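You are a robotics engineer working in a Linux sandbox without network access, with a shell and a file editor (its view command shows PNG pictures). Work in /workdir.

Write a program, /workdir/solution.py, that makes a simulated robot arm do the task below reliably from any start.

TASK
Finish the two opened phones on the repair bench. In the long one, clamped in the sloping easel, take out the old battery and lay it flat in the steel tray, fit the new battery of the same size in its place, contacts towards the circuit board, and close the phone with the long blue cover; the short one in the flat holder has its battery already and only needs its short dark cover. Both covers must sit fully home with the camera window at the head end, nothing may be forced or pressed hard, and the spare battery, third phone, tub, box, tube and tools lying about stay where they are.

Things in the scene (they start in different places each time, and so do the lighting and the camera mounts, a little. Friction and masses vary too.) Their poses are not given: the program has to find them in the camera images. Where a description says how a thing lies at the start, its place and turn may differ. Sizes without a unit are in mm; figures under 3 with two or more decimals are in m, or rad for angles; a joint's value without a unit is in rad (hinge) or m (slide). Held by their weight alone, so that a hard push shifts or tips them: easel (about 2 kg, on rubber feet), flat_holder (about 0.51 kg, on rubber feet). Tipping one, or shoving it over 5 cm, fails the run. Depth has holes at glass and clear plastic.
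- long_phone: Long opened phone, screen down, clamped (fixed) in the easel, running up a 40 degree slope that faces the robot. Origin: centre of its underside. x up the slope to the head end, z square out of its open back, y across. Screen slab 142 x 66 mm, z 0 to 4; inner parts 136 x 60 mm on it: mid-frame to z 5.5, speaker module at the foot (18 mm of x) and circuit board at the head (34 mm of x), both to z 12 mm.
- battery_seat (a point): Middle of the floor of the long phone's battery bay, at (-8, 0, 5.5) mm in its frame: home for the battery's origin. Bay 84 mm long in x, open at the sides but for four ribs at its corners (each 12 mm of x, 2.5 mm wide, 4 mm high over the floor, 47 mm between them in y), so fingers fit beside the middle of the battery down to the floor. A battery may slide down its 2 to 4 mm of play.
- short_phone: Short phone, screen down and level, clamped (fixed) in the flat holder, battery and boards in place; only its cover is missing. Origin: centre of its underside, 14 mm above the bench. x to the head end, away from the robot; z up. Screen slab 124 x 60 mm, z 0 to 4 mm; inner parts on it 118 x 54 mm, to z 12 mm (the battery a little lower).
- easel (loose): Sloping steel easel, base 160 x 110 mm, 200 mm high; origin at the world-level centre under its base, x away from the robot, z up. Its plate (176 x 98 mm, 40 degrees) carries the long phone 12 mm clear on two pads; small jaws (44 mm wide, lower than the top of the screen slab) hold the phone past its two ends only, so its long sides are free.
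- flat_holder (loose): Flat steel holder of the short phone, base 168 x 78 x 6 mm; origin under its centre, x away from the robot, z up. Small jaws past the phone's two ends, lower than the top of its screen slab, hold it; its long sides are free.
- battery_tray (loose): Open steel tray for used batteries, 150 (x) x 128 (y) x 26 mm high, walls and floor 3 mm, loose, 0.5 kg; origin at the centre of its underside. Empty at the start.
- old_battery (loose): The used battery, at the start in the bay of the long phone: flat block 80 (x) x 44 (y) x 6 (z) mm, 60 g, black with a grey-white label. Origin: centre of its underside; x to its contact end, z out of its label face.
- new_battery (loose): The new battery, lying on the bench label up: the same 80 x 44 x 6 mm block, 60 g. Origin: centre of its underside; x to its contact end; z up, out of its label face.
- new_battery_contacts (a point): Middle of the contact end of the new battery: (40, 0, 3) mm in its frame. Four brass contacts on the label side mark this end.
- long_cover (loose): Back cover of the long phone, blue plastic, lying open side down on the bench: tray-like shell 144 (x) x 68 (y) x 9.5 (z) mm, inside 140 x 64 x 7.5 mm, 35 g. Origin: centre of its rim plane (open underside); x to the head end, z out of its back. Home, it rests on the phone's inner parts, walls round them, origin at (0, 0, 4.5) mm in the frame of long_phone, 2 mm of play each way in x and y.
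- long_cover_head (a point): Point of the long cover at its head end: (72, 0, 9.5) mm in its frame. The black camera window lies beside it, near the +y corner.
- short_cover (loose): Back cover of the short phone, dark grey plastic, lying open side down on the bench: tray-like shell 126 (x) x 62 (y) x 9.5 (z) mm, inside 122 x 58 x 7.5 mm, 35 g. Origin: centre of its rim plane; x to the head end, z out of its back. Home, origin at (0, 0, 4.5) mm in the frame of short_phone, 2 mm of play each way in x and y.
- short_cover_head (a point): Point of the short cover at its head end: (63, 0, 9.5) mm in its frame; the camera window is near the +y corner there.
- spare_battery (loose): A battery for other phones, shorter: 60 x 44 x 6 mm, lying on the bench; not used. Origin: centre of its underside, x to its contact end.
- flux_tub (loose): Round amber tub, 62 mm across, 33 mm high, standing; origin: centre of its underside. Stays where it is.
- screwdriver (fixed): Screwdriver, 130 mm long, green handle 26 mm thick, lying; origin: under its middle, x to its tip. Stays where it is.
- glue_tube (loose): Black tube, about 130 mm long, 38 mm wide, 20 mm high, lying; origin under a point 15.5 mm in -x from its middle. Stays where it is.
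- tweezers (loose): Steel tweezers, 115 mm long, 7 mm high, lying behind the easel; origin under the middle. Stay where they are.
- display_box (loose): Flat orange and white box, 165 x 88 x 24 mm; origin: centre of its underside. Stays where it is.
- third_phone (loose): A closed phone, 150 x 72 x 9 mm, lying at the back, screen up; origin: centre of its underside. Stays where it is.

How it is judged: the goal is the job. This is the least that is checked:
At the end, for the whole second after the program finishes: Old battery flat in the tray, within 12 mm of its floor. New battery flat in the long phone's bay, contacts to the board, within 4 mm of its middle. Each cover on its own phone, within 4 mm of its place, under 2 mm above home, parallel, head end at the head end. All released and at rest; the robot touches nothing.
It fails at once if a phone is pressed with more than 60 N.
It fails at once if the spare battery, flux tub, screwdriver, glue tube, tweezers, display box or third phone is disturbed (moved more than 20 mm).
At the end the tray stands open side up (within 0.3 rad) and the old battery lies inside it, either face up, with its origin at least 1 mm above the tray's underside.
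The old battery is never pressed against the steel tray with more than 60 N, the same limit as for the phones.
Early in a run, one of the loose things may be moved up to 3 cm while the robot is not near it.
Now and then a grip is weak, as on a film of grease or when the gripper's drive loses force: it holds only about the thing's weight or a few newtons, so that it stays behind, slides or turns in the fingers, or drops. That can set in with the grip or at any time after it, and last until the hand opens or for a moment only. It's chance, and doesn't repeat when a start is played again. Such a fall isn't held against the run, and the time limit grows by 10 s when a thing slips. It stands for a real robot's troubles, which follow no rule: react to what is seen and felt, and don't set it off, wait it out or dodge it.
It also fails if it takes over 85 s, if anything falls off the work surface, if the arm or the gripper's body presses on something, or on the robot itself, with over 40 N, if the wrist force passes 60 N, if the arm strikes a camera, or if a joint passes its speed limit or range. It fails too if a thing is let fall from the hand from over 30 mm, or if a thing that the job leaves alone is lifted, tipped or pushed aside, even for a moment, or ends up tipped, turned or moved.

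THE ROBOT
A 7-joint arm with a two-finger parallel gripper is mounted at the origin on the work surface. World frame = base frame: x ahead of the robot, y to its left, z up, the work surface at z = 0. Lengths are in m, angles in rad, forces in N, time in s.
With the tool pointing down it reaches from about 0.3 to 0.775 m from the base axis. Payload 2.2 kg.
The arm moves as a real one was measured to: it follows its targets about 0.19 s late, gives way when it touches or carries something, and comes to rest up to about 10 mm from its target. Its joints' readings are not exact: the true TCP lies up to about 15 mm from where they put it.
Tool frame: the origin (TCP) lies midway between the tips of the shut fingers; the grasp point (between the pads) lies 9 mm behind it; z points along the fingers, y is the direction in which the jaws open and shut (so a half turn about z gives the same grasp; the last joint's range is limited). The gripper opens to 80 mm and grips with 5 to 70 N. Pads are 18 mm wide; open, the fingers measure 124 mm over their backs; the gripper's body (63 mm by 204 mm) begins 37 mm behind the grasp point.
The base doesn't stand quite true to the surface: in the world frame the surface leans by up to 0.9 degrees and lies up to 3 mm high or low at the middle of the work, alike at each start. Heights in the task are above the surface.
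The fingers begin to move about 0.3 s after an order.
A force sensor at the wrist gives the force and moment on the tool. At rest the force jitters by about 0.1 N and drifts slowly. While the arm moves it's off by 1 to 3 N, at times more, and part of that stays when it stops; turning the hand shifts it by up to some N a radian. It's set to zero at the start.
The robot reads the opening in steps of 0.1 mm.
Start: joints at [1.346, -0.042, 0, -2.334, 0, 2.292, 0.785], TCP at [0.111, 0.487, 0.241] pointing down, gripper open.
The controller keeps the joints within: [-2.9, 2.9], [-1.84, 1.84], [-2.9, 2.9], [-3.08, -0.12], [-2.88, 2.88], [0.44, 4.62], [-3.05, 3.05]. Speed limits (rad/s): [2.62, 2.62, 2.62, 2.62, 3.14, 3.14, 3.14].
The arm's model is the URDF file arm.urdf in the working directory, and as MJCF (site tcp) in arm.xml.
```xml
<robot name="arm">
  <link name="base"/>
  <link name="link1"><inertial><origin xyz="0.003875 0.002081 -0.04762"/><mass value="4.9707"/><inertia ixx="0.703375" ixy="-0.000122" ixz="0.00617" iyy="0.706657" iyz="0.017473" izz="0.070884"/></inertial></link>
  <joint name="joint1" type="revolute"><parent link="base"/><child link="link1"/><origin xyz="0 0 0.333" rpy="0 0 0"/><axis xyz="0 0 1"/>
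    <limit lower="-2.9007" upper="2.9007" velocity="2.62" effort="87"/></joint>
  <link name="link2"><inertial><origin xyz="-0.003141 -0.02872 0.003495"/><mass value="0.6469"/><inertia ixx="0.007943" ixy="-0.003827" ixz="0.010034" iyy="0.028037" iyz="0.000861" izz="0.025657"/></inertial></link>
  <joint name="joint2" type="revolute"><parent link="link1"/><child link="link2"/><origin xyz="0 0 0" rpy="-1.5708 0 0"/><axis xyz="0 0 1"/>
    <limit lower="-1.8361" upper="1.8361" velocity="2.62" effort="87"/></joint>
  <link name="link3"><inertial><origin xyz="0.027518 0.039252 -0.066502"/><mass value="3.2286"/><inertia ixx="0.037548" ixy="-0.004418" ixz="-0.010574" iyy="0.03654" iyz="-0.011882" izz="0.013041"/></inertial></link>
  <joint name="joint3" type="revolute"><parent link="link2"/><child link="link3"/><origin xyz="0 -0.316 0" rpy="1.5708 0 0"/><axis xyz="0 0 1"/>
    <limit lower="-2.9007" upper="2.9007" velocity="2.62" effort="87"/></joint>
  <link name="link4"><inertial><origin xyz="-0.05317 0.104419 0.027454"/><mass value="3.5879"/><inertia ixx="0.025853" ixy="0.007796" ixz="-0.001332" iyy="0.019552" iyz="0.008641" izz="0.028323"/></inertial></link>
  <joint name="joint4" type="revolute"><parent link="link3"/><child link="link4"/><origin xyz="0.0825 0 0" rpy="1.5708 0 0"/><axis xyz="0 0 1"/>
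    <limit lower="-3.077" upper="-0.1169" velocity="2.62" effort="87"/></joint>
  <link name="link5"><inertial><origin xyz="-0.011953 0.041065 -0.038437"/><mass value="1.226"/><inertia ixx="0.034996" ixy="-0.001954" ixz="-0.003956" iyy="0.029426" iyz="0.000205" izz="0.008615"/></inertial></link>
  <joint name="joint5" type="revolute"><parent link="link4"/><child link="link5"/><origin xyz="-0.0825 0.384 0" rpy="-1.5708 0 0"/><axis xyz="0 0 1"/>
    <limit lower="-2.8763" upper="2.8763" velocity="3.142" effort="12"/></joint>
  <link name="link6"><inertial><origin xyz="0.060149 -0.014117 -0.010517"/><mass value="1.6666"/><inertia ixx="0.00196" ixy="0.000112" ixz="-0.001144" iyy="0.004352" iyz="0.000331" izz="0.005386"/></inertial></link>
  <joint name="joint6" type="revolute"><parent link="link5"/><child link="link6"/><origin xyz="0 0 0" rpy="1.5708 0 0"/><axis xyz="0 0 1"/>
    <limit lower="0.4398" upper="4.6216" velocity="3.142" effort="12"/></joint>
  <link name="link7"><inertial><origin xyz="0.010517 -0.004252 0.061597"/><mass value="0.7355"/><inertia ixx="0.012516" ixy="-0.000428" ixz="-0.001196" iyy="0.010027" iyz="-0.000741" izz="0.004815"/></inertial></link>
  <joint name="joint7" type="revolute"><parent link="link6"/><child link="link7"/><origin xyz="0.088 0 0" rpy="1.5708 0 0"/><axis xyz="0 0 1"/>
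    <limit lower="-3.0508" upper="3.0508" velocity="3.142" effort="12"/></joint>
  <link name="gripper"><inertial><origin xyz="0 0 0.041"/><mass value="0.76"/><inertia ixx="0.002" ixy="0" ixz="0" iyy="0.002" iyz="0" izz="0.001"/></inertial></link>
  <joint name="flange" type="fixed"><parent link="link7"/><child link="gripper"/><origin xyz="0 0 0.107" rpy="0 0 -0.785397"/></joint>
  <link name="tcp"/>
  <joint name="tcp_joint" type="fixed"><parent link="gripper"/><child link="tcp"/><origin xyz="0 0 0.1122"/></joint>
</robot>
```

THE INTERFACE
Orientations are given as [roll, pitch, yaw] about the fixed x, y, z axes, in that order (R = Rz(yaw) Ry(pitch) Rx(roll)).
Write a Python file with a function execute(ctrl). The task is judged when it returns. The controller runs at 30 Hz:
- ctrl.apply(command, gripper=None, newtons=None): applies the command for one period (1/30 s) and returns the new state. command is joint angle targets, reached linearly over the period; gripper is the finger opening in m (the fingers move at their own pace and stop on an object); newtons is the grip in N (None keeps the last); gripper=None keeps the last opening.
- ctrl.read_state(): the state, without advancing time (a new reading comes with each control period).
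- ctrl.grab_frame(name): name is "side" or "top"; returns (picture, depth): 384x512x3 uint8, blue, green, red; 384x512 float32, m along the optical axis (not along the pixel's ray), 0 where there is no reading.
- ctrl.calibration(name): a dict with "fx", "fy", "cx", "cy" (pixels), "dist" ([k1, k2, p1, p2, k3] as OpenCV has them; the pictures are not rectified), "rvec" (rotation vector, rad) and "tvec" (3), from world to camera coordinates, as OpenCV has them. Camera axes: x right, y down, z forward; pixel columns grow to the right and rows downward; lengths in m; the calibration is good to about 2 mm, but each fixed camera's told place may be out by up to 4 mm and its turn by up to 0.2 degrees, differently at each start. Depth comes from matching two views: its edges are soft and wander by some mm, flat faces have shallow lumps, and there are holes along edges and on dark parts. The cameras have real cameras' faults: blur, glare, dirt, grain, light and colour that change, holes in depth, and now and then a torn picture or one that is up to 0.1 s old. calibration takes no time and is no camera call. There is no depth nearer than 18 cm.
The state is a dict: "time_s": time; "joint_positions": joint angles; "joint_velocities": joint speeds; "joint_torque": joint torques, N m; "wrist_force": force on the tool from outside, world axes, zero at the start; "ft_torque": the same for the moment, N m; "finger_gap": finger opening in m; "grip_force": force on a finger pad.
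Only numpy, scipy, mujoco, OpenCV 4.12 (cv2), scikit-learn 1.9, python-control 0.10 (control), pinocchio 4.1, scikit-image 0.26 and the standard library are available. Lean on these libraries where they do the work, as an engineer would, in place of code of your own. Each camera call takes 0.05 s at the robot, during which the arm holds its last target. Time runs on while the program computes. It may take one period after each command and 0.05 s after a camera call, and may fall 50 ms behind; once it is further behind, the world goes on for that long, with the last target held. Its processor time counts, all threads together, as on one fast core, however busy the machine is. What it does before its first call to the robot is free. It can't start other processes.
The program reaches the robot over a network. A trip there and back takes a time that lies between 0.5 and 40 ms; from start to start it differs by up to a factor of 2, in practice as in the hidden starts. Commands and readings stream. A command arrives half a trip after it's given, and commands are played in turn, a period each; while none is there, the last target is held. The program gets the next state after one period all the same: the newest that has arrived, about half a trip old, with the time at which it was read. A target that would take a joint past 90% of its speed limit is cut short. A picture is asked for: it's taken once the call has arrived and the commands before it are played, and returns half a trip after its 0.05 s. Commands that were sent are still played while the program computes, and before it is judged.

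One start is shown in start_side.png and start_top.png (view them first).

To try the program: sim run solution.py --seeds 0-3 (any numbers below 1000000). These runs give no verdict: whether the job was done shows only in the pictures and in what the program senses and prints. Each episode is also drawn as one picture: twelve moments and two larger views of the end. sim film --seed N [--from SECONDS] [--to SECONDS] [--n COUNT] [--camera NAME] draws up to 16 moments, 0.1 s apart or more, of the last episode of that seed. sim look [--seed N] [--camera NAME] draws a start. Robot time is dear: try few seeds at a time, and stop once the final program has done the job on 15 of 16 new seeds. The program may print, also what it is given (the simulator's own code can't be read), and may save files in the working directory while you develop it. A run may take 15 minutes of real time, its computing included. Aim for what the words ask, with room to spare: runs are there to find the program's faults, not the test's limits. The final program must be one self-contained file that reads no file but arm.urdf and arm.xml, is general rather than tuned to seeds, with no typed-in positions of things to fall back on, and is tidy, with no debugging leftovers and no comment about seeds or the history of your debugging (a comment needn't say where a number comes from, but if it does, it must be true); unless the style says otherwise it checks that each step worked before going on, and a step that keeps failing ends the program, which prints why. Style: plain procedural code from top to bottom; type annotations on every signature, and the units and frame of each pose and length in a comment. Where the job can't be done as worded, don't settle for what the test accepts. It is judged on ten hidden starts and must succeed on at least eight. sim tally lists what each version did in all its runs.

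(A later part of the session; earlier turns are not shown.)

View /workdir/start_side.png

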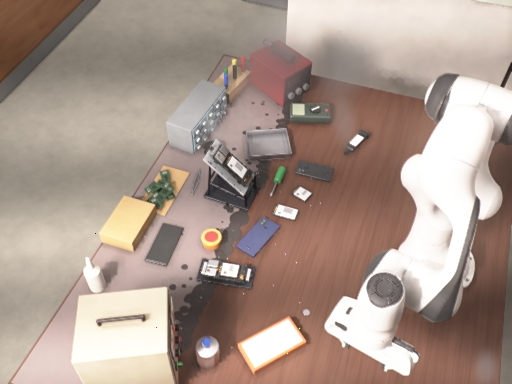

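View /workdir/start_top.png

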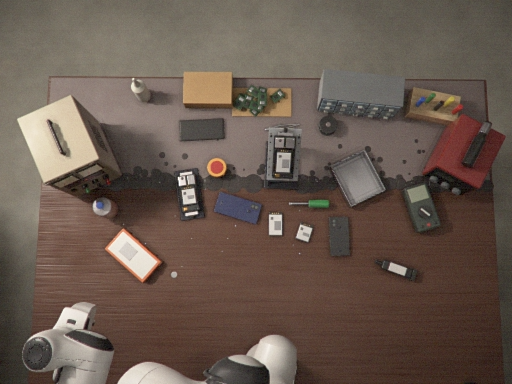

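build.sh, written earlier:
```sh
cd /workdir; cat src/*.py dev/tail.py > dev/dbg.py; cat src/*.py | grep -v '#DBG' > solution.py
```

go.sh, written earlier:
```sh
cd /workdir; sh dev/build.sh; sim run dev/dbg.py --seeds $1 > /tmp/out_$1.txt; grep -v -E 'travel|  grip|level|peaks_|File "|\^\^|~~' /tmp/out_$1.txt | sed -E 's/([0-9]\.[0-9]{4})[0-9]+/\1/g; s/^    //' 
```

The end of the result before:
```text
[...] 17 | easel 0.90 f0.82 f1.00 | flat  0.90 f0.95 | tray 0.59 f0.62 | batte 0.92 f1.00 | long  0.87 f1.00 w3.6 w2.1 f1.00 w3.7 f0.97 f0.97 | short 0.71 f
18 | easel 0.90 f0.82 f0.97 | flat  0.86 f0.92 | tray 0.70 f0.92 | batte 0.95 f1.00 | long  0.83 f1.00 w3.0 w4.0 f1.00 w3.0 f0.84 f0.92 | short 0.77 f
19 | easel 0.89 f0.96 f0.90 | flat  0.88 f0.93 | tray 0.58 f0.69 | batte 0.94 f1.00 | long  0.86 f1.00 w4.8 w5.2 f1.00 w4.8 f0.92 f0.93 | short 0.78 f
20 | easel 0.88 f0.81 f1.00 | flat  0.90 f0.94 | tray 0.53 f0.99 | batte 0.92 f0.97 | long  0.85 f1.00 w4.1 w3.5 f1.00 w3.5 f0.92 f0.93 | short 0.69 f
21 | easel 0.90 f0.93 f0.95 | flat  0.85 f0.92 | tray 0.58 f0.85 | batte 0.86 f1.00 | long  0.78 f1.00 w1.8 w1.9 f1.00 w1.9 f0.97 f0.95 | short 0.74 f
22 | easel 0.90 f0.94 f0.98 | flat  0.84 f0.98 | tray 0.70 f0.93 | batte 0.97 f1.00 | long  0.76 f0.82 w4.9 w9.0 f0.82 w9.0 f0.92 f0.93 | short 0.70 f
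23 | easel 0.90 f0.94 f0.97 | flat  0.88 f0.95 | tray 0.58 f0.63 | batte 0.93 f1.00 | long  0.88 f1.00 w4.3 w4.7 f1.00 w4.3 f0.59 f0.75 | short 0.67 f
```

```bash
cd /workdir && cat > /tmp/e2.py <<'E'
import sys; sys.path.insert(0,'dev')
from ed import *
sub('src/g_hand.py','if found < 0.6 or np.abs(twist_between(last, pose)','if found < 0.45 or np.abs(twist_between(last, pose)')
cut('src/g_hand.py','    pose, _, found = fit_edges(scene.views, part.shape.edges, guess, np.array([0.01,','def take_to_tray','''    loose, _, found_loose = fit_edges(scene.views, edges, guess, np.array([0.01, 0.0015, 0.001, 0.005, 0.06, 0.015]))
    slip = twist_between(guess, loose)
    print('  inspect',round(found_loose,2),(slip*1e3).round(1),arm.state['time_s'])#DBG
    pose, _, found = fit_edges(scene.views, edges, guess @ shift(slip[0]), np.array([0.002, 0.0006, HELD, HELD, HELD, 0.007]))
    print('     then',round(found,2),(twist_between(guess,pose)*1e3).round(1))#DBG
    # The pictures tell a turn between the pads poorly: believe it only if it explains them clearly better.
    if abs(slip[4]) > 0.06 and found_loose > found + 0.12:
        pose, found = loose, found_loose
    if found < 0.5:
        raise Setback(f"the {part.name} is not seen where it should be in the hand")
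    slip = np.abs(twist_between(guess, pose))
    arm.held = inverse(hand) @ pose
    if slip[4] > 0.12 or (slip[0] > 0.006 and abs(inverse(arm.held)[0, 3]) > part.off_centre + 0.004):
        raise Setback(f"the {part.name} has slipped in the fingers")


''')
sub('src/g_hand.py',"    guess = hand @ arm.held\n    loose","    guess, edges = hand @ arm.held, part.shape.edges\n    loose")
E
python3 /tmp/e2.py; sh dev/build.sh; cd dev;  export OMP_NUM_THREADS=1 OPENBLAS_NUM_THREADS=1; cat > t19.py <<'E'
from lg import *
log,F=load('00.20875')
for t,n,vs,E,g,sp,(T,I,f) in F:
    if n=='inspect_grip' and sp[0]>0.005:
        T,_,f=S.fit_edges(vs,E,g,sp); s=S.twist_between(g,T)
        T2,_,f2=S.fit_edges(vs,E,g@S.shift(s[0]),np.array([0.002, 0.0006, 1e-5,1e-5,1e-5, 0.007]))
        print(t,round(f,2),(s*1e3).round(1),round(f2,2),(S.twist_between(g,T2)*1e3).round(1))
E
python3 t19.py; cd ..; sh dev/go.sh 1
```

```text
6.1917 0.98 [-2.3  0.5  0.1  0.1 -2.8  0.4] 0.95 [-2.3  0.3  0.   0.  -0.   0.6]
17.4417 0.94 [-2.3 -0.8 -0.2 -0.2 17.4 -2.4] 0.94 [-1.9 -0.4 -0.  -0.   0.  -1.2]
32.5333 0.73 [ -0.9   0.5   0.1   0.1 -73.2  15.3] 0.58 [-2.  -0.   0.  -0.  -0.  -3.1]
45.225 0.62 [-0.4 -1.1  0.7 -0.2  4.  -2.3] 0.64 [-0.9 -0.8  0.   0.  -0.  -3.3]
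54.0 0.65 [ 0.6  0.1  1.  -0.3 10.5  1.6] 0.59 [-0.   0.   0.   0.   0.   1.5]
62.8417 0.69 [ 0.6  0.2  1.  -0.3 11.1  1.2] 0.64 [ 0.1  0.   0.   0.  -0.   1.1]
80.3833 0.7 [-2.5 -0.5  1.3 -0.6 10.   2.7] 0.66 [-3.3 -0.4  0.   0.  -0.   0.3]
seed 1: ran (82.63 s, 2.41 s of it while the program computed)
  peaks (forces smoothed over 0.04 s; joint_speed as a share of its limit): {'wrist_N': 9.27, 'joint_speed': 0.67}
  printed:
  easel 0.75 [-1.2  0.1  0.2]
  touch old battery 1.9586e-05 [-0.  0. -0.  0.  0. -0.] 5.2083
  inspect 0.94 [-2.   0.1 -0.3 -0.2 18.7  0.7] 6.725
     then 0.94 [-1.5  0.1 -0.  -0.   0.   0.4]
  refind tray 0.52 [ 0.4  0.  -8. ] 0.75 [  0.5  20.8 -15. ]
  lay 0.0014 9.6083
12.7 s: the old battery is in its place
  refind easel 0.65 [-0.2 -0.   2.1] 0.65 [ 0.  -0.   2.6]
  refind new battery 1.0 [-0.   0.1  8.4] 1.0 [-0.   0.1  6.2]
  touch new battery -0.0001 [ 0.014  0.     0.     0.     0.    -0.   ] 15.3667
  inspect 0.87 [ -1.8   0.4   0.2   0.1 -11.3   3.4] 18.5583
     then 0.87 [-2.2  0.1  0.   0.  -0.   0.8]
  wall 0 [-2.5  3.5  1.7] [-4.7  3.5  1.9] [ 2.2 -0.3  0.1] 20.6917
  wall 1 [-2.5 -0.7  1.7] [-2.5 -2.4  1.7] [0.2 2.  0.3] 21.725
  down True [-2.1 -1.1 -0.5 -0.8 -0.9 -0.2] [-1.4  0.5  7.6] 23.2917
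  on phone new battery 0.99 [ -3.5  -0.2  -0.   -1.1 -15.1   4.5]
25.9 s: the new battery is in its place
  refind easel 0.62 [ 0.1 -0.   0.4] 0.0 None
  refind long cover 0.92 [ 0.2 -0.   1.2] 0.92 [ 0.3 -0.   1.3]
  touch long cover -0.0003 [-0.  0.  0.  0.  0.  0.] 28.725
  inspect 0.81 [-1.1  0.2 -0.6  0.2 -2.6 -4.9] 31.9833
     then 0.83 [-1.   0.1 -0.   0.   0.  -1.1]
  no wall 0
the long cover did not go home
  inspect 0.71 [  1.2   0.4  -0.2  -0.2 -12.7  -3.3] 35.2
     then 0.7 [ 1.   0.2  0.  -0.  -0.  -0.8]
  no wall 0
the long cover did not go home
  inspect 0.65 [-0.1  0.2 -0.  -0.  -4.2 -6.7] 38.4917
     then 0.66 [-0.1 -0.   0.  -0.  -0.  -2.3]
  no wall 0
the long cover did not go home
41.3 s: the long cover does not fit as it is held
  lay 0.0002 43.6583
  refind easel 0.68 [-0.2  0.  -0.5] 0.0 None
  refind long cover 0.86 [4.3 0.7 3.4] 0.86 [4.4 0.7 3.7]
  touch long cover 0.0002 [ 0.  0.  0.  0. -0.  0.] 48.8833
  inspect 0.67 [ -3.7  -0.   -0.8   0.6 -20.7   4.5] 51.7083
     then 0.68 [-4.   0.  -0.   0.  -0.   1.4]
  no wall 0
the long cover did not go home
  inspect 0.63 [ 0.4 -0.2 -0.1  0.1 -1.5 -1.5] 54.9333
     then 0.64 [ 0.5 -0.1 -0.   0.  -0.  -1.4]
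  no wall 0
the long cover did not go home
  inspect 0.62 [ 0.   0.2 -0.1 -0.  -3.7 -2.6] 58.225
     then 0.63 [ 0.   0.1 -0.  -0.  -0.  -0.5]
  wall 0 [-5.3  3.5  3.3] [-7.5  3.5  3.8] [ 1.5 -0.1 -0.3] 60.6583
  wall 1 [-5.3 -1.6  3.3] [-5.5 -3.8  3.5] [ 0.4  2.5 -0.2] 61.8917
  down True [-4.9 -1.7 -0.6  0.3 -1.3 -1.6] [-0.8 -0.1  6.3] 63.2583
  on phone long cover 0.62 [-4.  -1.4 -0.6  2.7  6.8 -0.1]
65.9 s: the long cover is in its place
  refind flat holder 0.99 [ 0.1 -0.   0.8] 0.99 [ 0.1 -0.   0.7]
  refind short cover 1.0 [ 0.6 -0.7 -2. ] 1.0 [ 0.7 -0.7 -2.3]
  touch short cover 0.0016 [ 0.  0.  0.  0. -0.  0.] 69.025
  lay 0.0002 73.7583
  touch short cover -6.7973e-05 [-0.046  0.     0.003  0.    -0.35   0.   ] 77.025
  inspect 0.61 [  3.2  -0.6  -1.6  -1.   11.9 -22.8] 80.8833
     then 0.53 [  3.7  -0.7  -0.   -0.   -0.  -10.7]
stopped: there is no clear way for the hand
log 00.4534
seed 1 drawn, picture: /workdir/pics/film_44_1.png
1 run
```

```bash
cd /workdir/dev; export OMP_NUM_THREADS=1 OPENBLAS_NUM_THREADS=1; grep -E "travel" /tmp/out_1.txt | tail -6; cat off.py | head -40; python3 -c "
from lg import *
log,F=load('00.45343')
fits([f for f in F if f[0]<36 or f[0]>80],['check_easel','refind','inspect_grip','seen_on_phone','first_survey'])
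"
```

View /tmp/a.png

View /workdir/pics/film_44_1.png

```text
      travel 29 0.049 64.2583
      travel 54 0.033 65.875
      travel 70 0.017 70.1583
      travel 28 0.046 74.7917
      travel 62 0.006 78.1583
      travel 38 -0.044 80.8833
import sys,types,time; sys.path.insert(0,'/workdir/dev')
from common import recs,np,cv2,pickle,glob
np.set_printoptions(suppress=True,precision=3,linewidth=170)
S=types.ModuleType('S'); sys.modules['S']=S
exec(compile(''.join(open(f).read() for f in sorted(glob.glob('/workdir/src/*.py'))),'solution.py','exec'),S.__dict__)
class Fake:
    def __init__(s,d): s.d=d; s.i={'top':0,'side':0}
    def calibration(s,n): return s.d['cal'][n]
    def grab_frame(s,n): s.i[n]+=1; return s.d[n][(s.i[n]-1)%len(s.d[n])]
def draw(view,items,c,r=45,k=4):
    u,v=S.project(view.camera,np.array(c))[0].astype(int); I=cv2.copyMakeBorder(view.image,r,r,r,r,0)[v:v+2*r,u:u+2*r]
    I=cv2.resize(((I.clip(0,255)/255)**.75*255).astype(np.uint8),None,fx=k,fy=k,interpolation=cv2.INTER_CUBIC)
    for E,T in items:
        for p in S.project(view.camera,S.transform(T,E[:,:3]))[0]: cv2.circle(I,tuple(np.rint((p-[u,v]+r+.5)*k-.5).astype(int)),1,(0,255,0),-1)
    return I
```

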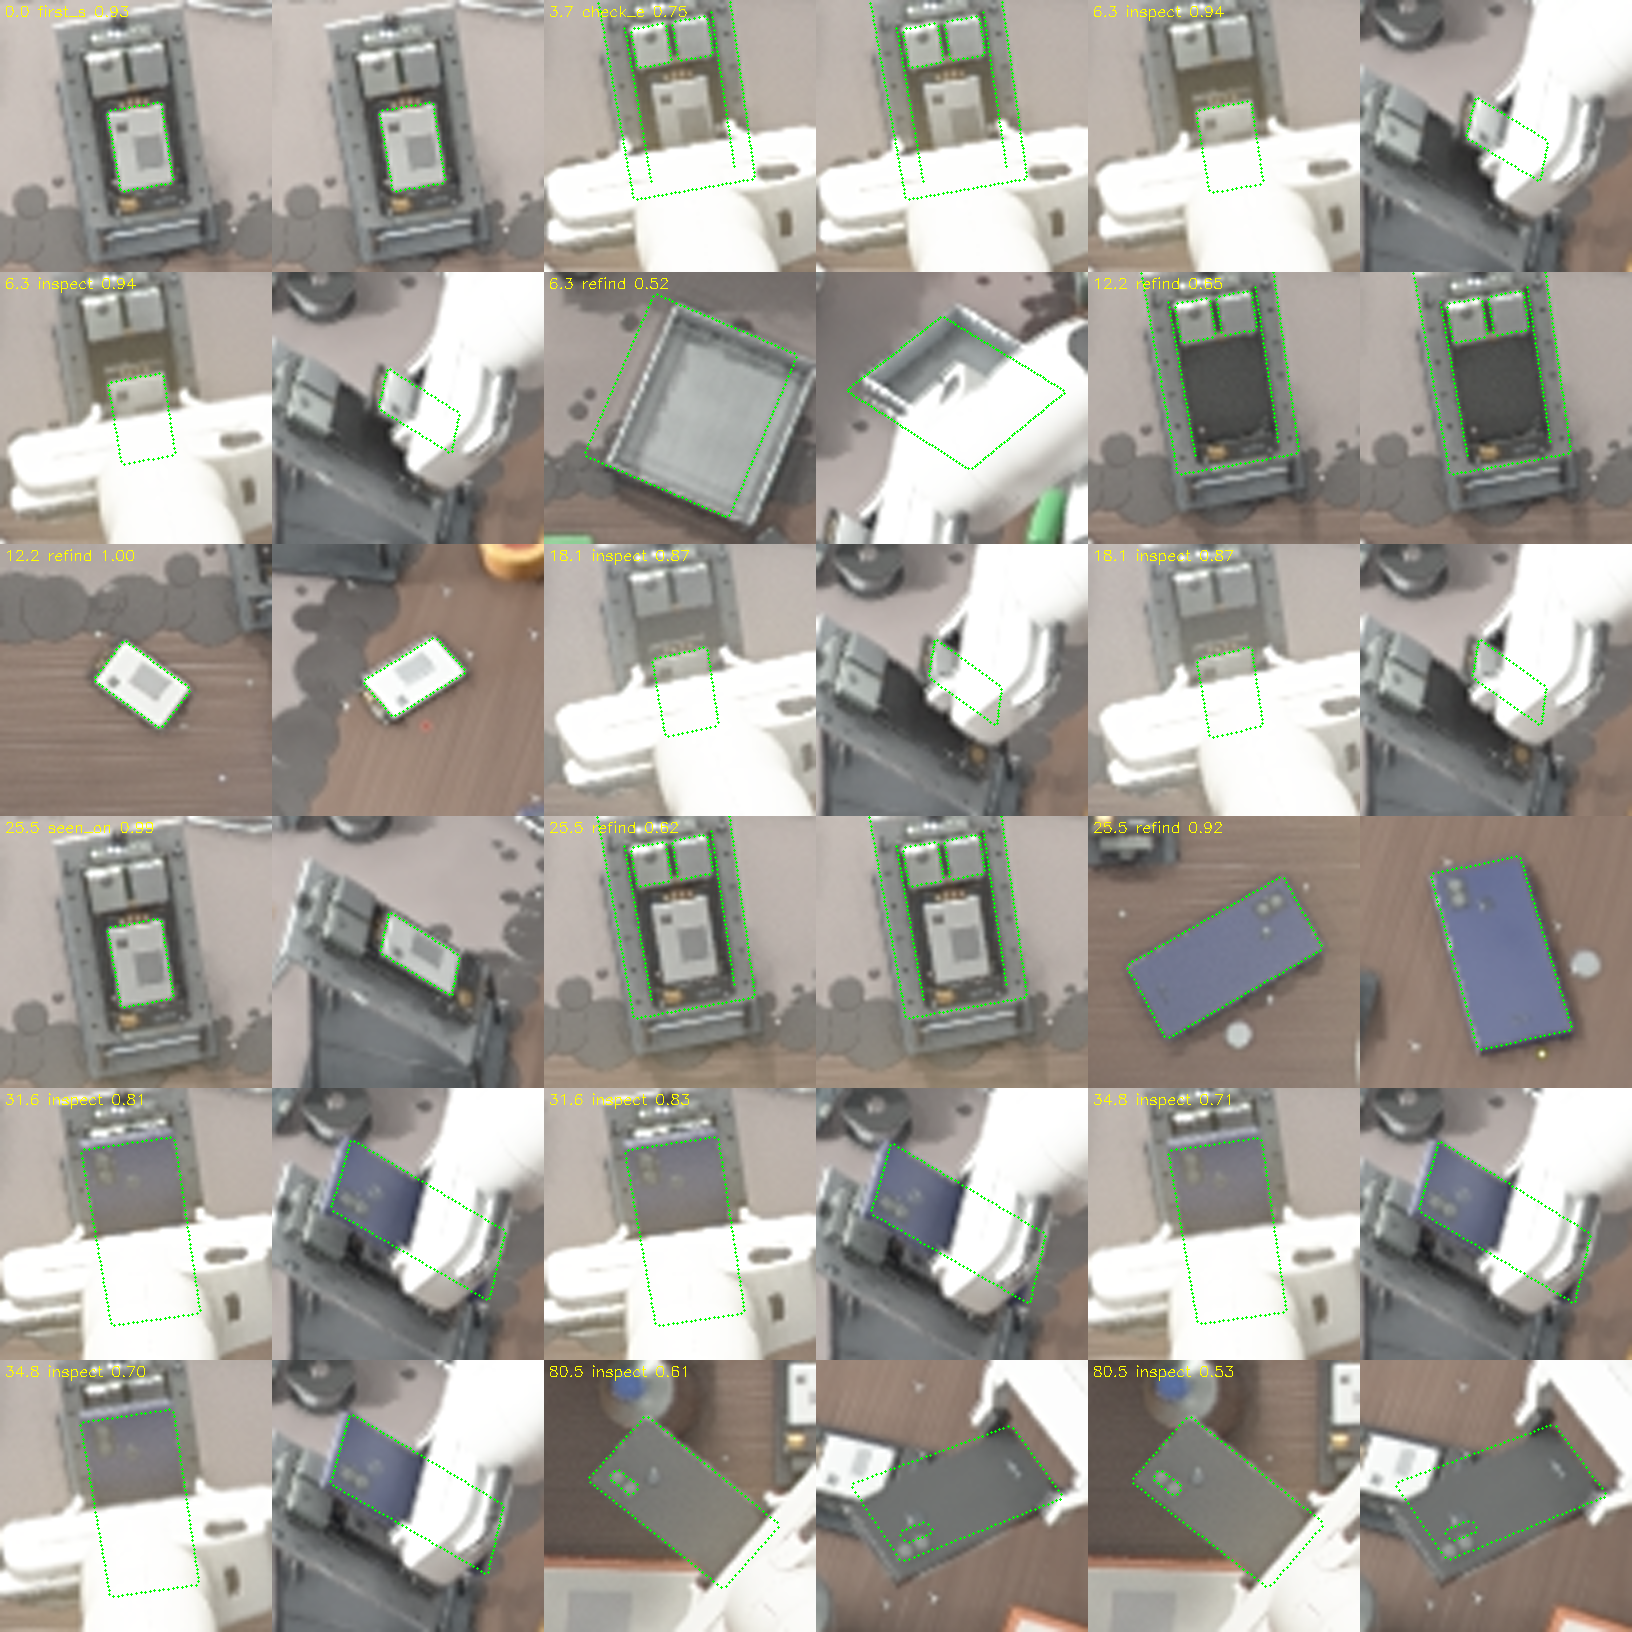

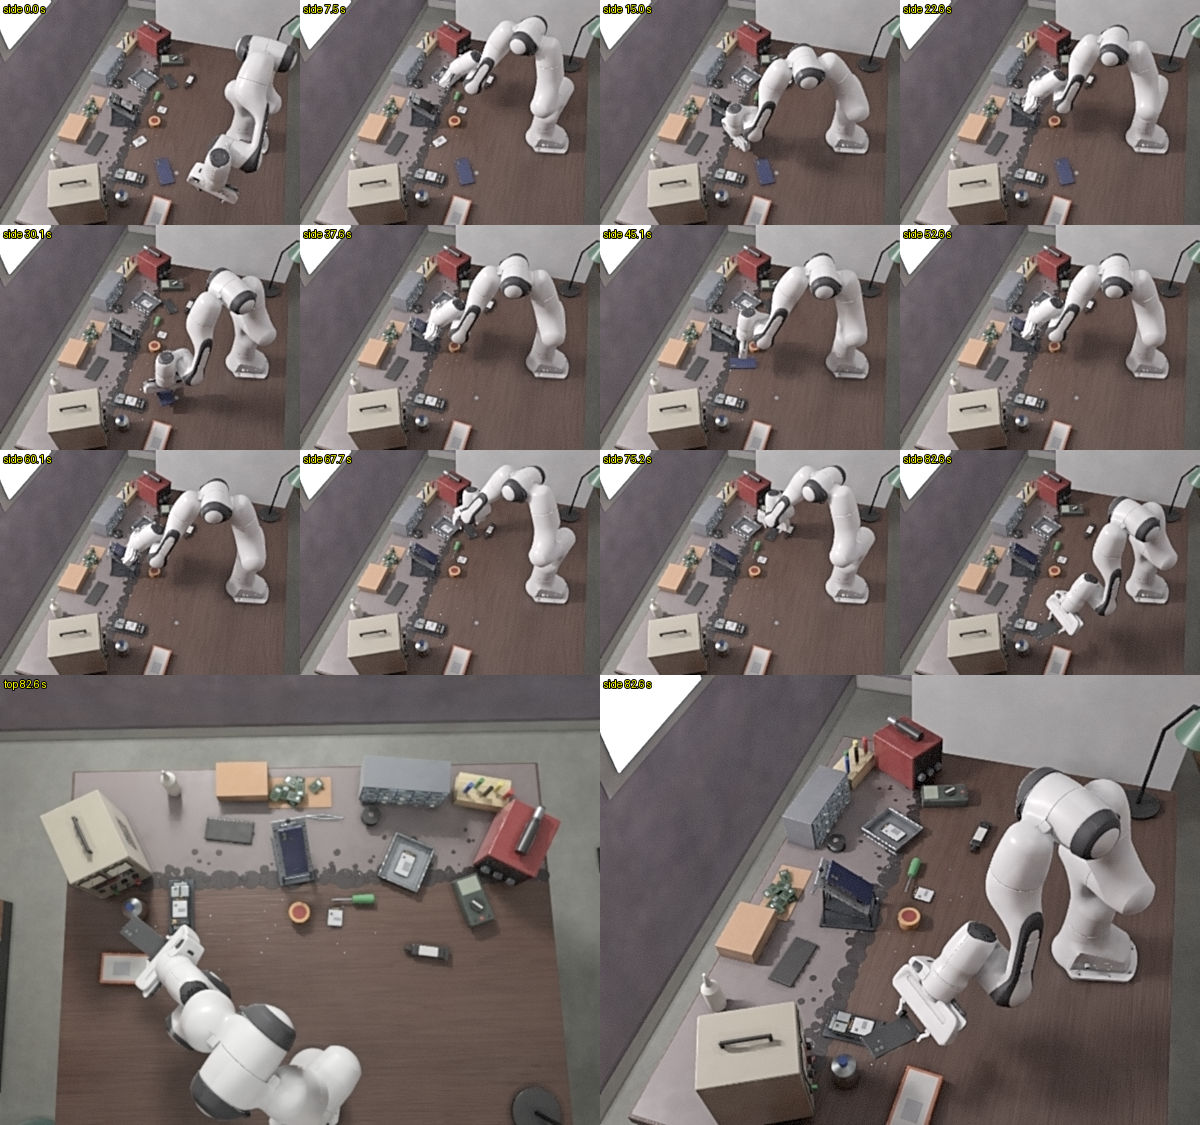

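```bash
cd /workdir/dev; export OMP_NUM_THREADS=1 OPENBLAS_NUM_THREADS=1; cat > t20.py <<'E'
from lg import *
log,F=load('00.45343')
t,n,vs,E,g,sp,(T,I,f)=[f for f in F if f[1]=='inspect_grip'][-2]
pics=[]
for v,s in ((vs,sp),(vs,[.01,.002,.004,.02,.1,.02]),(vs[1:],[.004,.004,.004,.02,.1,.02]),(vs[:1],[.004,.004,.001,.005,.1,.02])):
    T,_,f=S.fit_edges(v,E,g,np.array(s)); print(round(f,2),(S.twist_between(g,T)*1e3).round(1))
    pics.append(np.hstack([draw(v,[(E,T)],T[:3,3],44,5) for v in vs]))
cv2.imwrite('/tmp/a.png',np.vstack([np.hstack(pics[:2]),np.hstack(pics[2:])]))
print(g)
for f in F:
    if f[1]=='look': print(f[0],round(f[-1][2],2),(S.twist_between(f[4],f[-1][0])*1e3).round(1))
print([(round(l[1]['time_s'],1),l[1]['finger_gap'],round(l[1]['grip_force'],1)) for l in log if l[1]['time_s']>76.5][::5])
plot(log,[(75.5,78.4)])
E
python3 t20.py
```

View /tmp/a.png

```text
0.61 [  3.2  -0.6  -1.6  -1.   11.9 -22.8]
0.84 [  2.4   0.   -8.4   2.4 145.   -5.7]
0.77 [  5.6   2.3  -3.9   4.  136.1  -2.1]
0.91 [  2.5  -1.    0.1  -0.2  65.5 -15.7]
[[ 0.605 -0.766 -0.218  0.388]
 [ 0.72   0.643 -0.26   0.462]
 [ 0.34   0.     0.941  0.152]
 [ 0.     0.     0.     1.   ]]
3.7167 0.86 [-1.2  8.1 -0.   0.  -0.  -4.3]
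6.3083 0.83 [ 1.4 -1.1 -0.   0.  -0.  -5.8]
12.2417 0.88 [-1.4  0.9 -0.  -0.  -0.  -2.9]
18.1333 0.89 [-0.9  0.1 -0.   0.  -0.  -0.9]
25.4917 0.79 [-0.3  0.1 -0.   0.  -0.   0.3]
31.5583 0.82 [-0.4  1.2 -0.  -0.  -0.   0.2]
34.7833 0.8 [ 1.7  1.1 -0.  -0.  -0.   3.1]
38.0667 0.83 [ 0.4  0.5 -0.  -0.  -0.   1.8]
45.925 0.86 [-0.3 -0.3 -0.   0.  -0.  -2.2]
51.2833 0.74 [-0.6  0.9 -0.  -0.  -0.   0.8]
54.5083 0.78 [ 1.4  0.4 -0.  -0.  -0.   0.4]
57.8 0.76 [ 1.1  0.4 -0.  -0.  -0.   1.8]
65.4583 0.82 [-0.3 -0.4 -0.   0.  -0.  -1.1]
80.4583 0.92 [-0.4 -0.7  0.   0.  -0.  -1.4]
[(76.5, 0.077953, 0.0), (76.7, 0.077953, 0.0), (76.9, 0.077953, 0.0), (77.0, 0.077953, 2.9), (77.2, 0.077953, 0.8), (77.4, 0.077679, 0.2), (77.5, 0.063979, 0.2), (77.7, 0.061513, 40.0), (77.9, 0.061924, 3.5), (78.0, 0.061924, 2.4), (78.2, 0.061238999999999995, 40.0), (78.4, 0.061238999999999995, 40.0), (78.5, 0.061238999999999995, 40.0), (78.7, 0.061238999999999995, 40.0), (78.9, 0.061238999999999995, 40.0), (79.0, 0.061238999999999995, 40.0), (79.2, 0.061238999999999995, 40.0), (79.4, 0.061238999999999995, 40.0), (79.5, 0.061238999999999995, 40.0), (79.7, 0.061238999999999995, 40.0), (79.9, 0.061238999999999995, 40.0), (80.0, 0.061238999999999995, 40.0), (80.2, 0.061238999999999995, 40.0), (80.4, 0.061238999999999995, 40.0), (81.0, 0.061238999999999995, 40.0)]
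```

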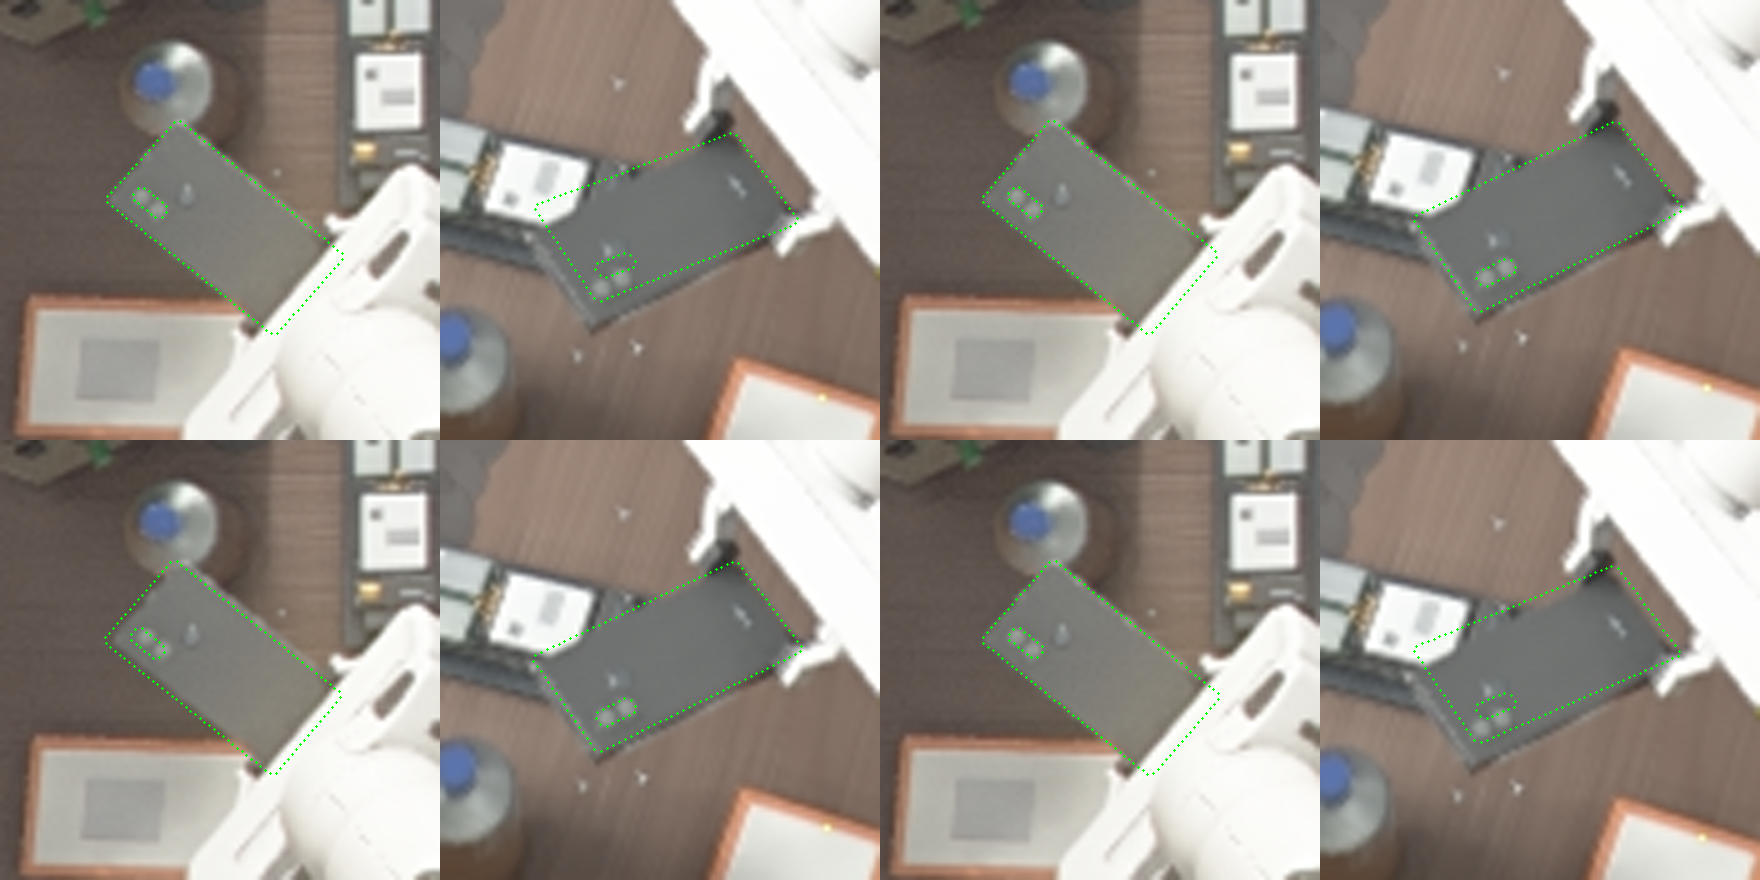

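```bash
cd /workdir && cat > /tmp/e3.py <<'E'
import sys; sys.path.insert(0,'dev')
from ed import *
cut('src/g_hand.py','    part, hand = arm.part, hand_pose(arm)\n    guess, edges','def take_to_tray','''    part, hand = arm.part, hand_pose(arm)
    pads = shift(inverse(arm.held)[0, 3], 0, 0.005)   # the place gripped, part's frame
    guess, edges = hand @ arm.held @ pads, moved_edges(inverse(pads), part.shape.edges)
    turned, _, found_turned = fit_edges(scene.views, edges, guess, np.array([0.01, 0.0015, 0.001, 0.005, 0.1, 0.012]))
    slid = guess @ shift(twist_between(guess, turned)[0])
    print('  inspect',round(found_turned,2),(twist_between(guess,turned)*1e3).round(1),arm.state['time_s'])#DBG
    pose, _, found = fit_edges(scene.views, edges, slid, np.array([0.003, 0.0008, HELD, HELD, HELD, 0.007]))
    print('     then',round(found,2),(twist_between(guess,pose)*1e3).round(1))#DBG
    # The pictures tell a turn between the pads poorly: believe it only if it explains them clearly better.
    if found_turned > found + 0.18 or found < 0.5:
        pose, found = turned, found_turned
    if found < 0.5:
        raise Setback(f"the {part.name} is not seen where it should be in the hand")
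    slip = np.abs(twist_between(guess, pose))
    arm.held = inverse(hand) @ pose @ inverse(pads)
    off_centre = slip[0] > 0.006 and abs(inverse(arm.held)[0, 3]) > part.off_centre + 0.004
    if off_centre or slip[4] > (0.1 if part.shape is BATTERY else 0.3):
        raise Setback(f"the {part.name} has slipped in the fingers")


''')
sub('src/g_hand.py','-part.play[axis] - 0.008','-part.play[axis] - 0.011')
sub('src/e_scene.py','''    mask = np.zeros(PICTURE, np.uint8)
    for start, end, radius in rods + [(links[-1], palm, 0.07), (left, right, 0.06), (front, back, 0.055)]:''','''    rods += [(links[-1], palm, 0.07), (left, right, 0.06), (front, back, 0.055)]
    if arm.part is not None:
        rods.append((*transform(hand @ arm.held, np.array([[0.07, 0, 0], [-0.07, 0, 0]])), 0.06))
    mask = np.zeros(PICTURE, np.uint8)
    for start, end, radius in rods:''')
sub('src/e_scene.py','Pixels that the arm may cover','Pixels that the arm and what it holds may cover')
sub('src/f_plan.py','raise Failure("a place that','raise Setback("a place that')
sub('src/f_plan.py','raise Failure("there is no clear','raise Setback("there is no clear')
E
python3 /tmp/e3.py; sh dev/build.sh; cd dev;  export OMP_NUM_THREADS=1 OPENBLAS_NUM_THREADS=1; cat > t19.py <<'E'
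from lg import *
for k in ('00.20875','00.45343','00.26518'):
  log,F=load(k)
  for t,n,vs,E,g,sp,(T,I,f) in F:
    if n=='inspect_grip' and sp[0]>0.005:
        P=S.shift(-.046 if t>80.4 and k=='00.45343' else 0,0,.005); E=S.moved_edges(S.inverse(P),E); g=g@P
        T,_,f=S.fit_edges(vs,E,g,np.array([0.01, 0.0015, 0.001, 0.005, 0.1, 0.012])); s=S.twist_between(g,T)
        T2,_,f2=S.fit_edges(vs,E,g@S.shift(s[0]),np.array([0.003, 0.0008, 1e-5,1e-5,1e-5, 0.007]))
        print(t,round(f,2),(s*1e3).round(1),round(f2,2),(S.twist_between(g,T2)*1e3).round(1))
E
python3 t19.py; cd ..; sh dev/go.sh 1
```

```text
6.1917 0.98 [-2.2  0.5  0.1  0.2 -5.8  0.3] 0.95 [-2.4  0.4  0.   0.  -0.   0.4]
17.4417 0.94 [-2.4 -0.9 -0.2 -0.3 31.9 -1.7] 0.94 [-1.8 -0.5 -0.  -0.   0.  -1. ]
32.5333 0.73 [ -1.3   0.6   0.    0.3 -75.4  13. ] 0.58 [-2.1 -0.   0.  -0.  -0.  -3. ]
45.225 0.61 [-0.2 -1.1  0.8 -0.4  3.7 -1.8] 0.65 [-0.9 -1.   0.   0.  -0.  -2. ]
54.0 0.65 [ 0.6  0.1  1.  -0.2 11.   1.1] 0.6 [-0.   0.   0.   0.   0.   1.4]
62.8417 0.68 [ 0.5  0.2  1.  -0.3 13.2  1. ] 0.64 [ 0.1  0.   0.   0.  -0.   1.1]
80.3833 0.69 [-2.4 -0.5  1.3 -0.7  9.7  1.6] 0.68 [-3.3 -0.5  0.  -0.  -0.   0.7]
6.3083 0.98 [-2.   0.1 -0.2 -0.2 31.   0.3] 0.94 [-1.5  0.1 -0.  -0.   0.   0.3]
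18.1333 0.87 [ -1.7   0.5   0.1   0.1 -19.1   2.3] 0.87 [-2.2  0.1  0.   0.  -0.   0.8]
31.5583 0.8 [-1.1  0.2 -0.6  0.2 -3.5 -3.9] 0.83 [-1.   0.1 -0.   0.   0.  -1.3]
34.7833 0.7 [  1.2   0.4  -0.3  -0.2 -14.6  -2.5] 0.7 [ 1.   0.2  0.  -0.  -0.  -0.9]
38.0667 0.66 [-0.   0.1 -0.  -0.  -4.9 -5.2] 0.66 [-0.2 -0.   0.  -0.  -0.  -2.3]
51.2833 0.7 [ -3.7  -0.   -0.8   0.7 -25.    3.5] 0.68 [-4.   0.  -0.   0.  -0.   1.4]
54.5083 0.63 [ 0.4 -0.2 -0.1  0.  -1.7 -1.5] 0.63 [ 0.5 -0.2 -0.   0.  -0.  -1. ]
57.8 0.62 [-0.   0.1 -0.1 -0.  -4.4 -2. ] 0.63 [-0.   0.1 -0.  -0.  -0.  -0.7]
80.4583 0.83 [  3.8   0.2  -1.1   0.1 153.5  -5.1] 0.54 [  3.7  -0.4  -0.   -0.    0.  -10.7]
6.0333 1.0 [-2.5  1.4  0.1 -0.1 -1.7  1.2] 1.0 [-2.6  1.  -0.  -0.   0.   1.3]
17.2 0.96 [-2.2 -0.6 -0.1 -0.5 22.  -0.4] 0.96 [-1.8 -0.4 -0.  -0.   0.  -0.3]
30.7167 0.8 [ 2.7 -0.6 -0.3  0.2  7.1 -8.4] 0.82 [ 2.9 -0.6 -0.   0.   0.  -4.6]
42.8167 0.91 [  0.5  -1.   -0.2  -0.  -20.2  -3.3] 0.91 [ 0.3 -0.9  0.   0.  -0.  -5. ]
seed 1: ran (62.03 s, 2.06 s of it while the program computed)
  peaks (forces smoothed over 0.04 s; joint_speed as a share of its limit): {'wrist_N': 9.34, 'joint_speed': 0.68}
  printed:
  easel 0.75 [-1.2  0.2 -2.7]
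  touch old battery 3.0660e-05 [-0.  0. -0.  0.  0. -0.] 5.0667
  inspect 0.94 [-1.9  0.1 -0.1 -0.2 26.3  0.6] 6.5833
     then 0.94 [-1.4  0.1 -0.  -0.   0.   0.4]
  refind tray 0.46 [ 0.4  0.2 -9.8] 0.76 [  0.5  20.8 -15.8]
  lay 0.0014 9.475
12.5 s: the old battery is in its place
  refind easel 0.66 [-0.2 -0.   1.7] 0.64 [-0.  -0.   0.9]
  refind new battery 1.0 [-0.1  0.1  8.4] 1.0 [-0.1  0.1  6. ]
  touch new battery -0.0001 [ 0.014  0.     0.     0.     0.    -0.   ] 15.2333
  inspect 0.82 [-0.7  0.9 -0.5  0.  41.5 -0.4] 18.425
     then 0.66 [ 0.   0.5 -0.   0.   0.   0.1]
  no wall 0
21.0 s: the new battery slipped out of the fingers
  on phone new battery 0.97 [ -3.5  -1.2  -0.1  -1.  -15.4   4.6]
22.7 s: the new battery is in its place
  refind easel 0.63 [ 0.2 -0.   1.1] 0.63 [0.2 0.  0.2]
  refind long cover 0.92 [ 0.3 -0.   1.2] 0.92 [ 0.3 -0.   1.2]
  touch long cover -0.0003 [-0. -0.  0. -0.  0. -0.] 25.5083
  inspect 0.77 [-1.   0.3 -0.7  0.1 -5.6 -3.4] 28.7667
     then 0.77 [-0.9  0.2 -0.   0.   0.  -1.2]
  wall 0 [-7.8  3.5  4.3] [-10.    3.5   4.8] [ 2.2  0.  -0.3] 31.3
  wall 1 [-7.8 -1.2  4.3] [-7.9 -3.4  4.2] [ 0.1  2.7 -0.1] 32.4667
  down True [-7.7 -1.2  0.4  0.3  0.3 -0.7] [-0.8  0.1  5.6] 33.8
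  on phone long cover 0.63 [-4.3 -1.2 -0.4  2.   5.6 -0.5]
36.4 s: the long cover is in its place
  refind flat holder 0.99 [ 0.1 -0.   1.2] 0.99 [ 0.1 -0.   1.1]
  refind short cover 1.0 [ 0.5 -0.7 -2.5] 1.0 [ 0.6 -0.7 -2.9]
  touch short cover 0.0019 [ 0. -0.  0.  0.  0.  0.] 39.5917
  lay 0.0003 44.325
  touch short cover 4.9496e-05 [-0.046  0.     0.003  0.    -0.35   0.   ] 47.5917
  inspect 0.76 [  5.5   0.4   1.1   1.1 -27.3  -6.8] 51.45
     then 0.66 [ 5.   0.1  0.   0.  -0.  -3.3]
  wall 0 [0.8 3.5 4.3] [-1.4  3.3  4.2] [ 1.4 -0.1 -0.3] 54.75
  wall 1 [ 0.8 -3.9  4.3] [ 0.7 -6.1  4.4] [ 0.1  1.7 -0.3] 56.0833
  down True [ 1.6 -3.5 -1.   2.7 -0.9  0.3] [-0.7 -0.4  5. ] 57.75
  on phone short cover 0.62 [ -1.1   0.7   2.1   3.5 -15.  -12.1]
60.6 s: the short cover is in its place
log 00.4534
seed 1 drawn, picture: /workdir/pics/film_45_1.png
1 run
```

```bash
cd /workdir/dev; export OMP_NUM_THREADS=1 OPENBLAS_NUM_THREADS=1; cat > t21.py <<'E'
from t9 import *
o=[];pics=[]
for k,d in enumerate(recs()):
    arm,sc=start(d); T=sc.things['easel'][1]; B=sc.things['old battery'][1]
    B=S.fit_edges(sc.views[:1],S.BATTERY.edges,B,S.ON_BENCH)[0]
    o.append(np.r_[S.twist_between(T@S.BATTERY_SEAT,B)[[0,1,5]]*1e3,S.fit_edges(sc.views[:1],S.EASEL.edges,T,S.ON_BENCH/2)[2]])
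    pics.append(draw(sc.views[0],[(S.EASEL.edges,T)],(T@S.LONG_PHONE)[:3,3],40,6)[:,90:390])
print(np.array(o).T.round(2))
cv2.imwrite('/tmp/a.png',np.vstack([np.hstack(pics[i:i+6]) for i in range(0,18,6)]))
E
python3 t21.py
```

View /tmp/a.png

```text
[[-4.08 -1.76 -1.9  -2.03 -2.32 -2.01 -1.12 -1.61 -1.76 -1.88 -1.69 -2.35 -2.77 -2.49 -2.14 -2.03 -1.47 -2.68 -1.06 -2.2  -1.73 -2.12 -2.23 -1.78]
 [-0.11  0.14  0.46  0.21  0.57  0.49  0.16  0.45  0.04  0.21  0.09  0.35  0.8  -0.17  0.21  0.42  0.62  0.51 -0.17  0.65  0.06  0.29 -0.06  0.29]
 [-1.5  -5.17 -4.56 -1.24  2.32 -2.06 -2.49 -1.81 -0.33 -1.52 -5.39 -5.99 -5.14  1.73  0.62  1.63 -2.76  7.67  0.56 -5.9  -4.93  0.03 10.28 -2.74]
 [ 0.68  0.96  0.94  0.89  0.83  0.94  0.95  0.95  0.84  0.87  0.86  0.9   0.81  0.88  0.89  0.87  0.83  0.83  0.84  0.96  0.8   0.92  0.94  0.93]]
```

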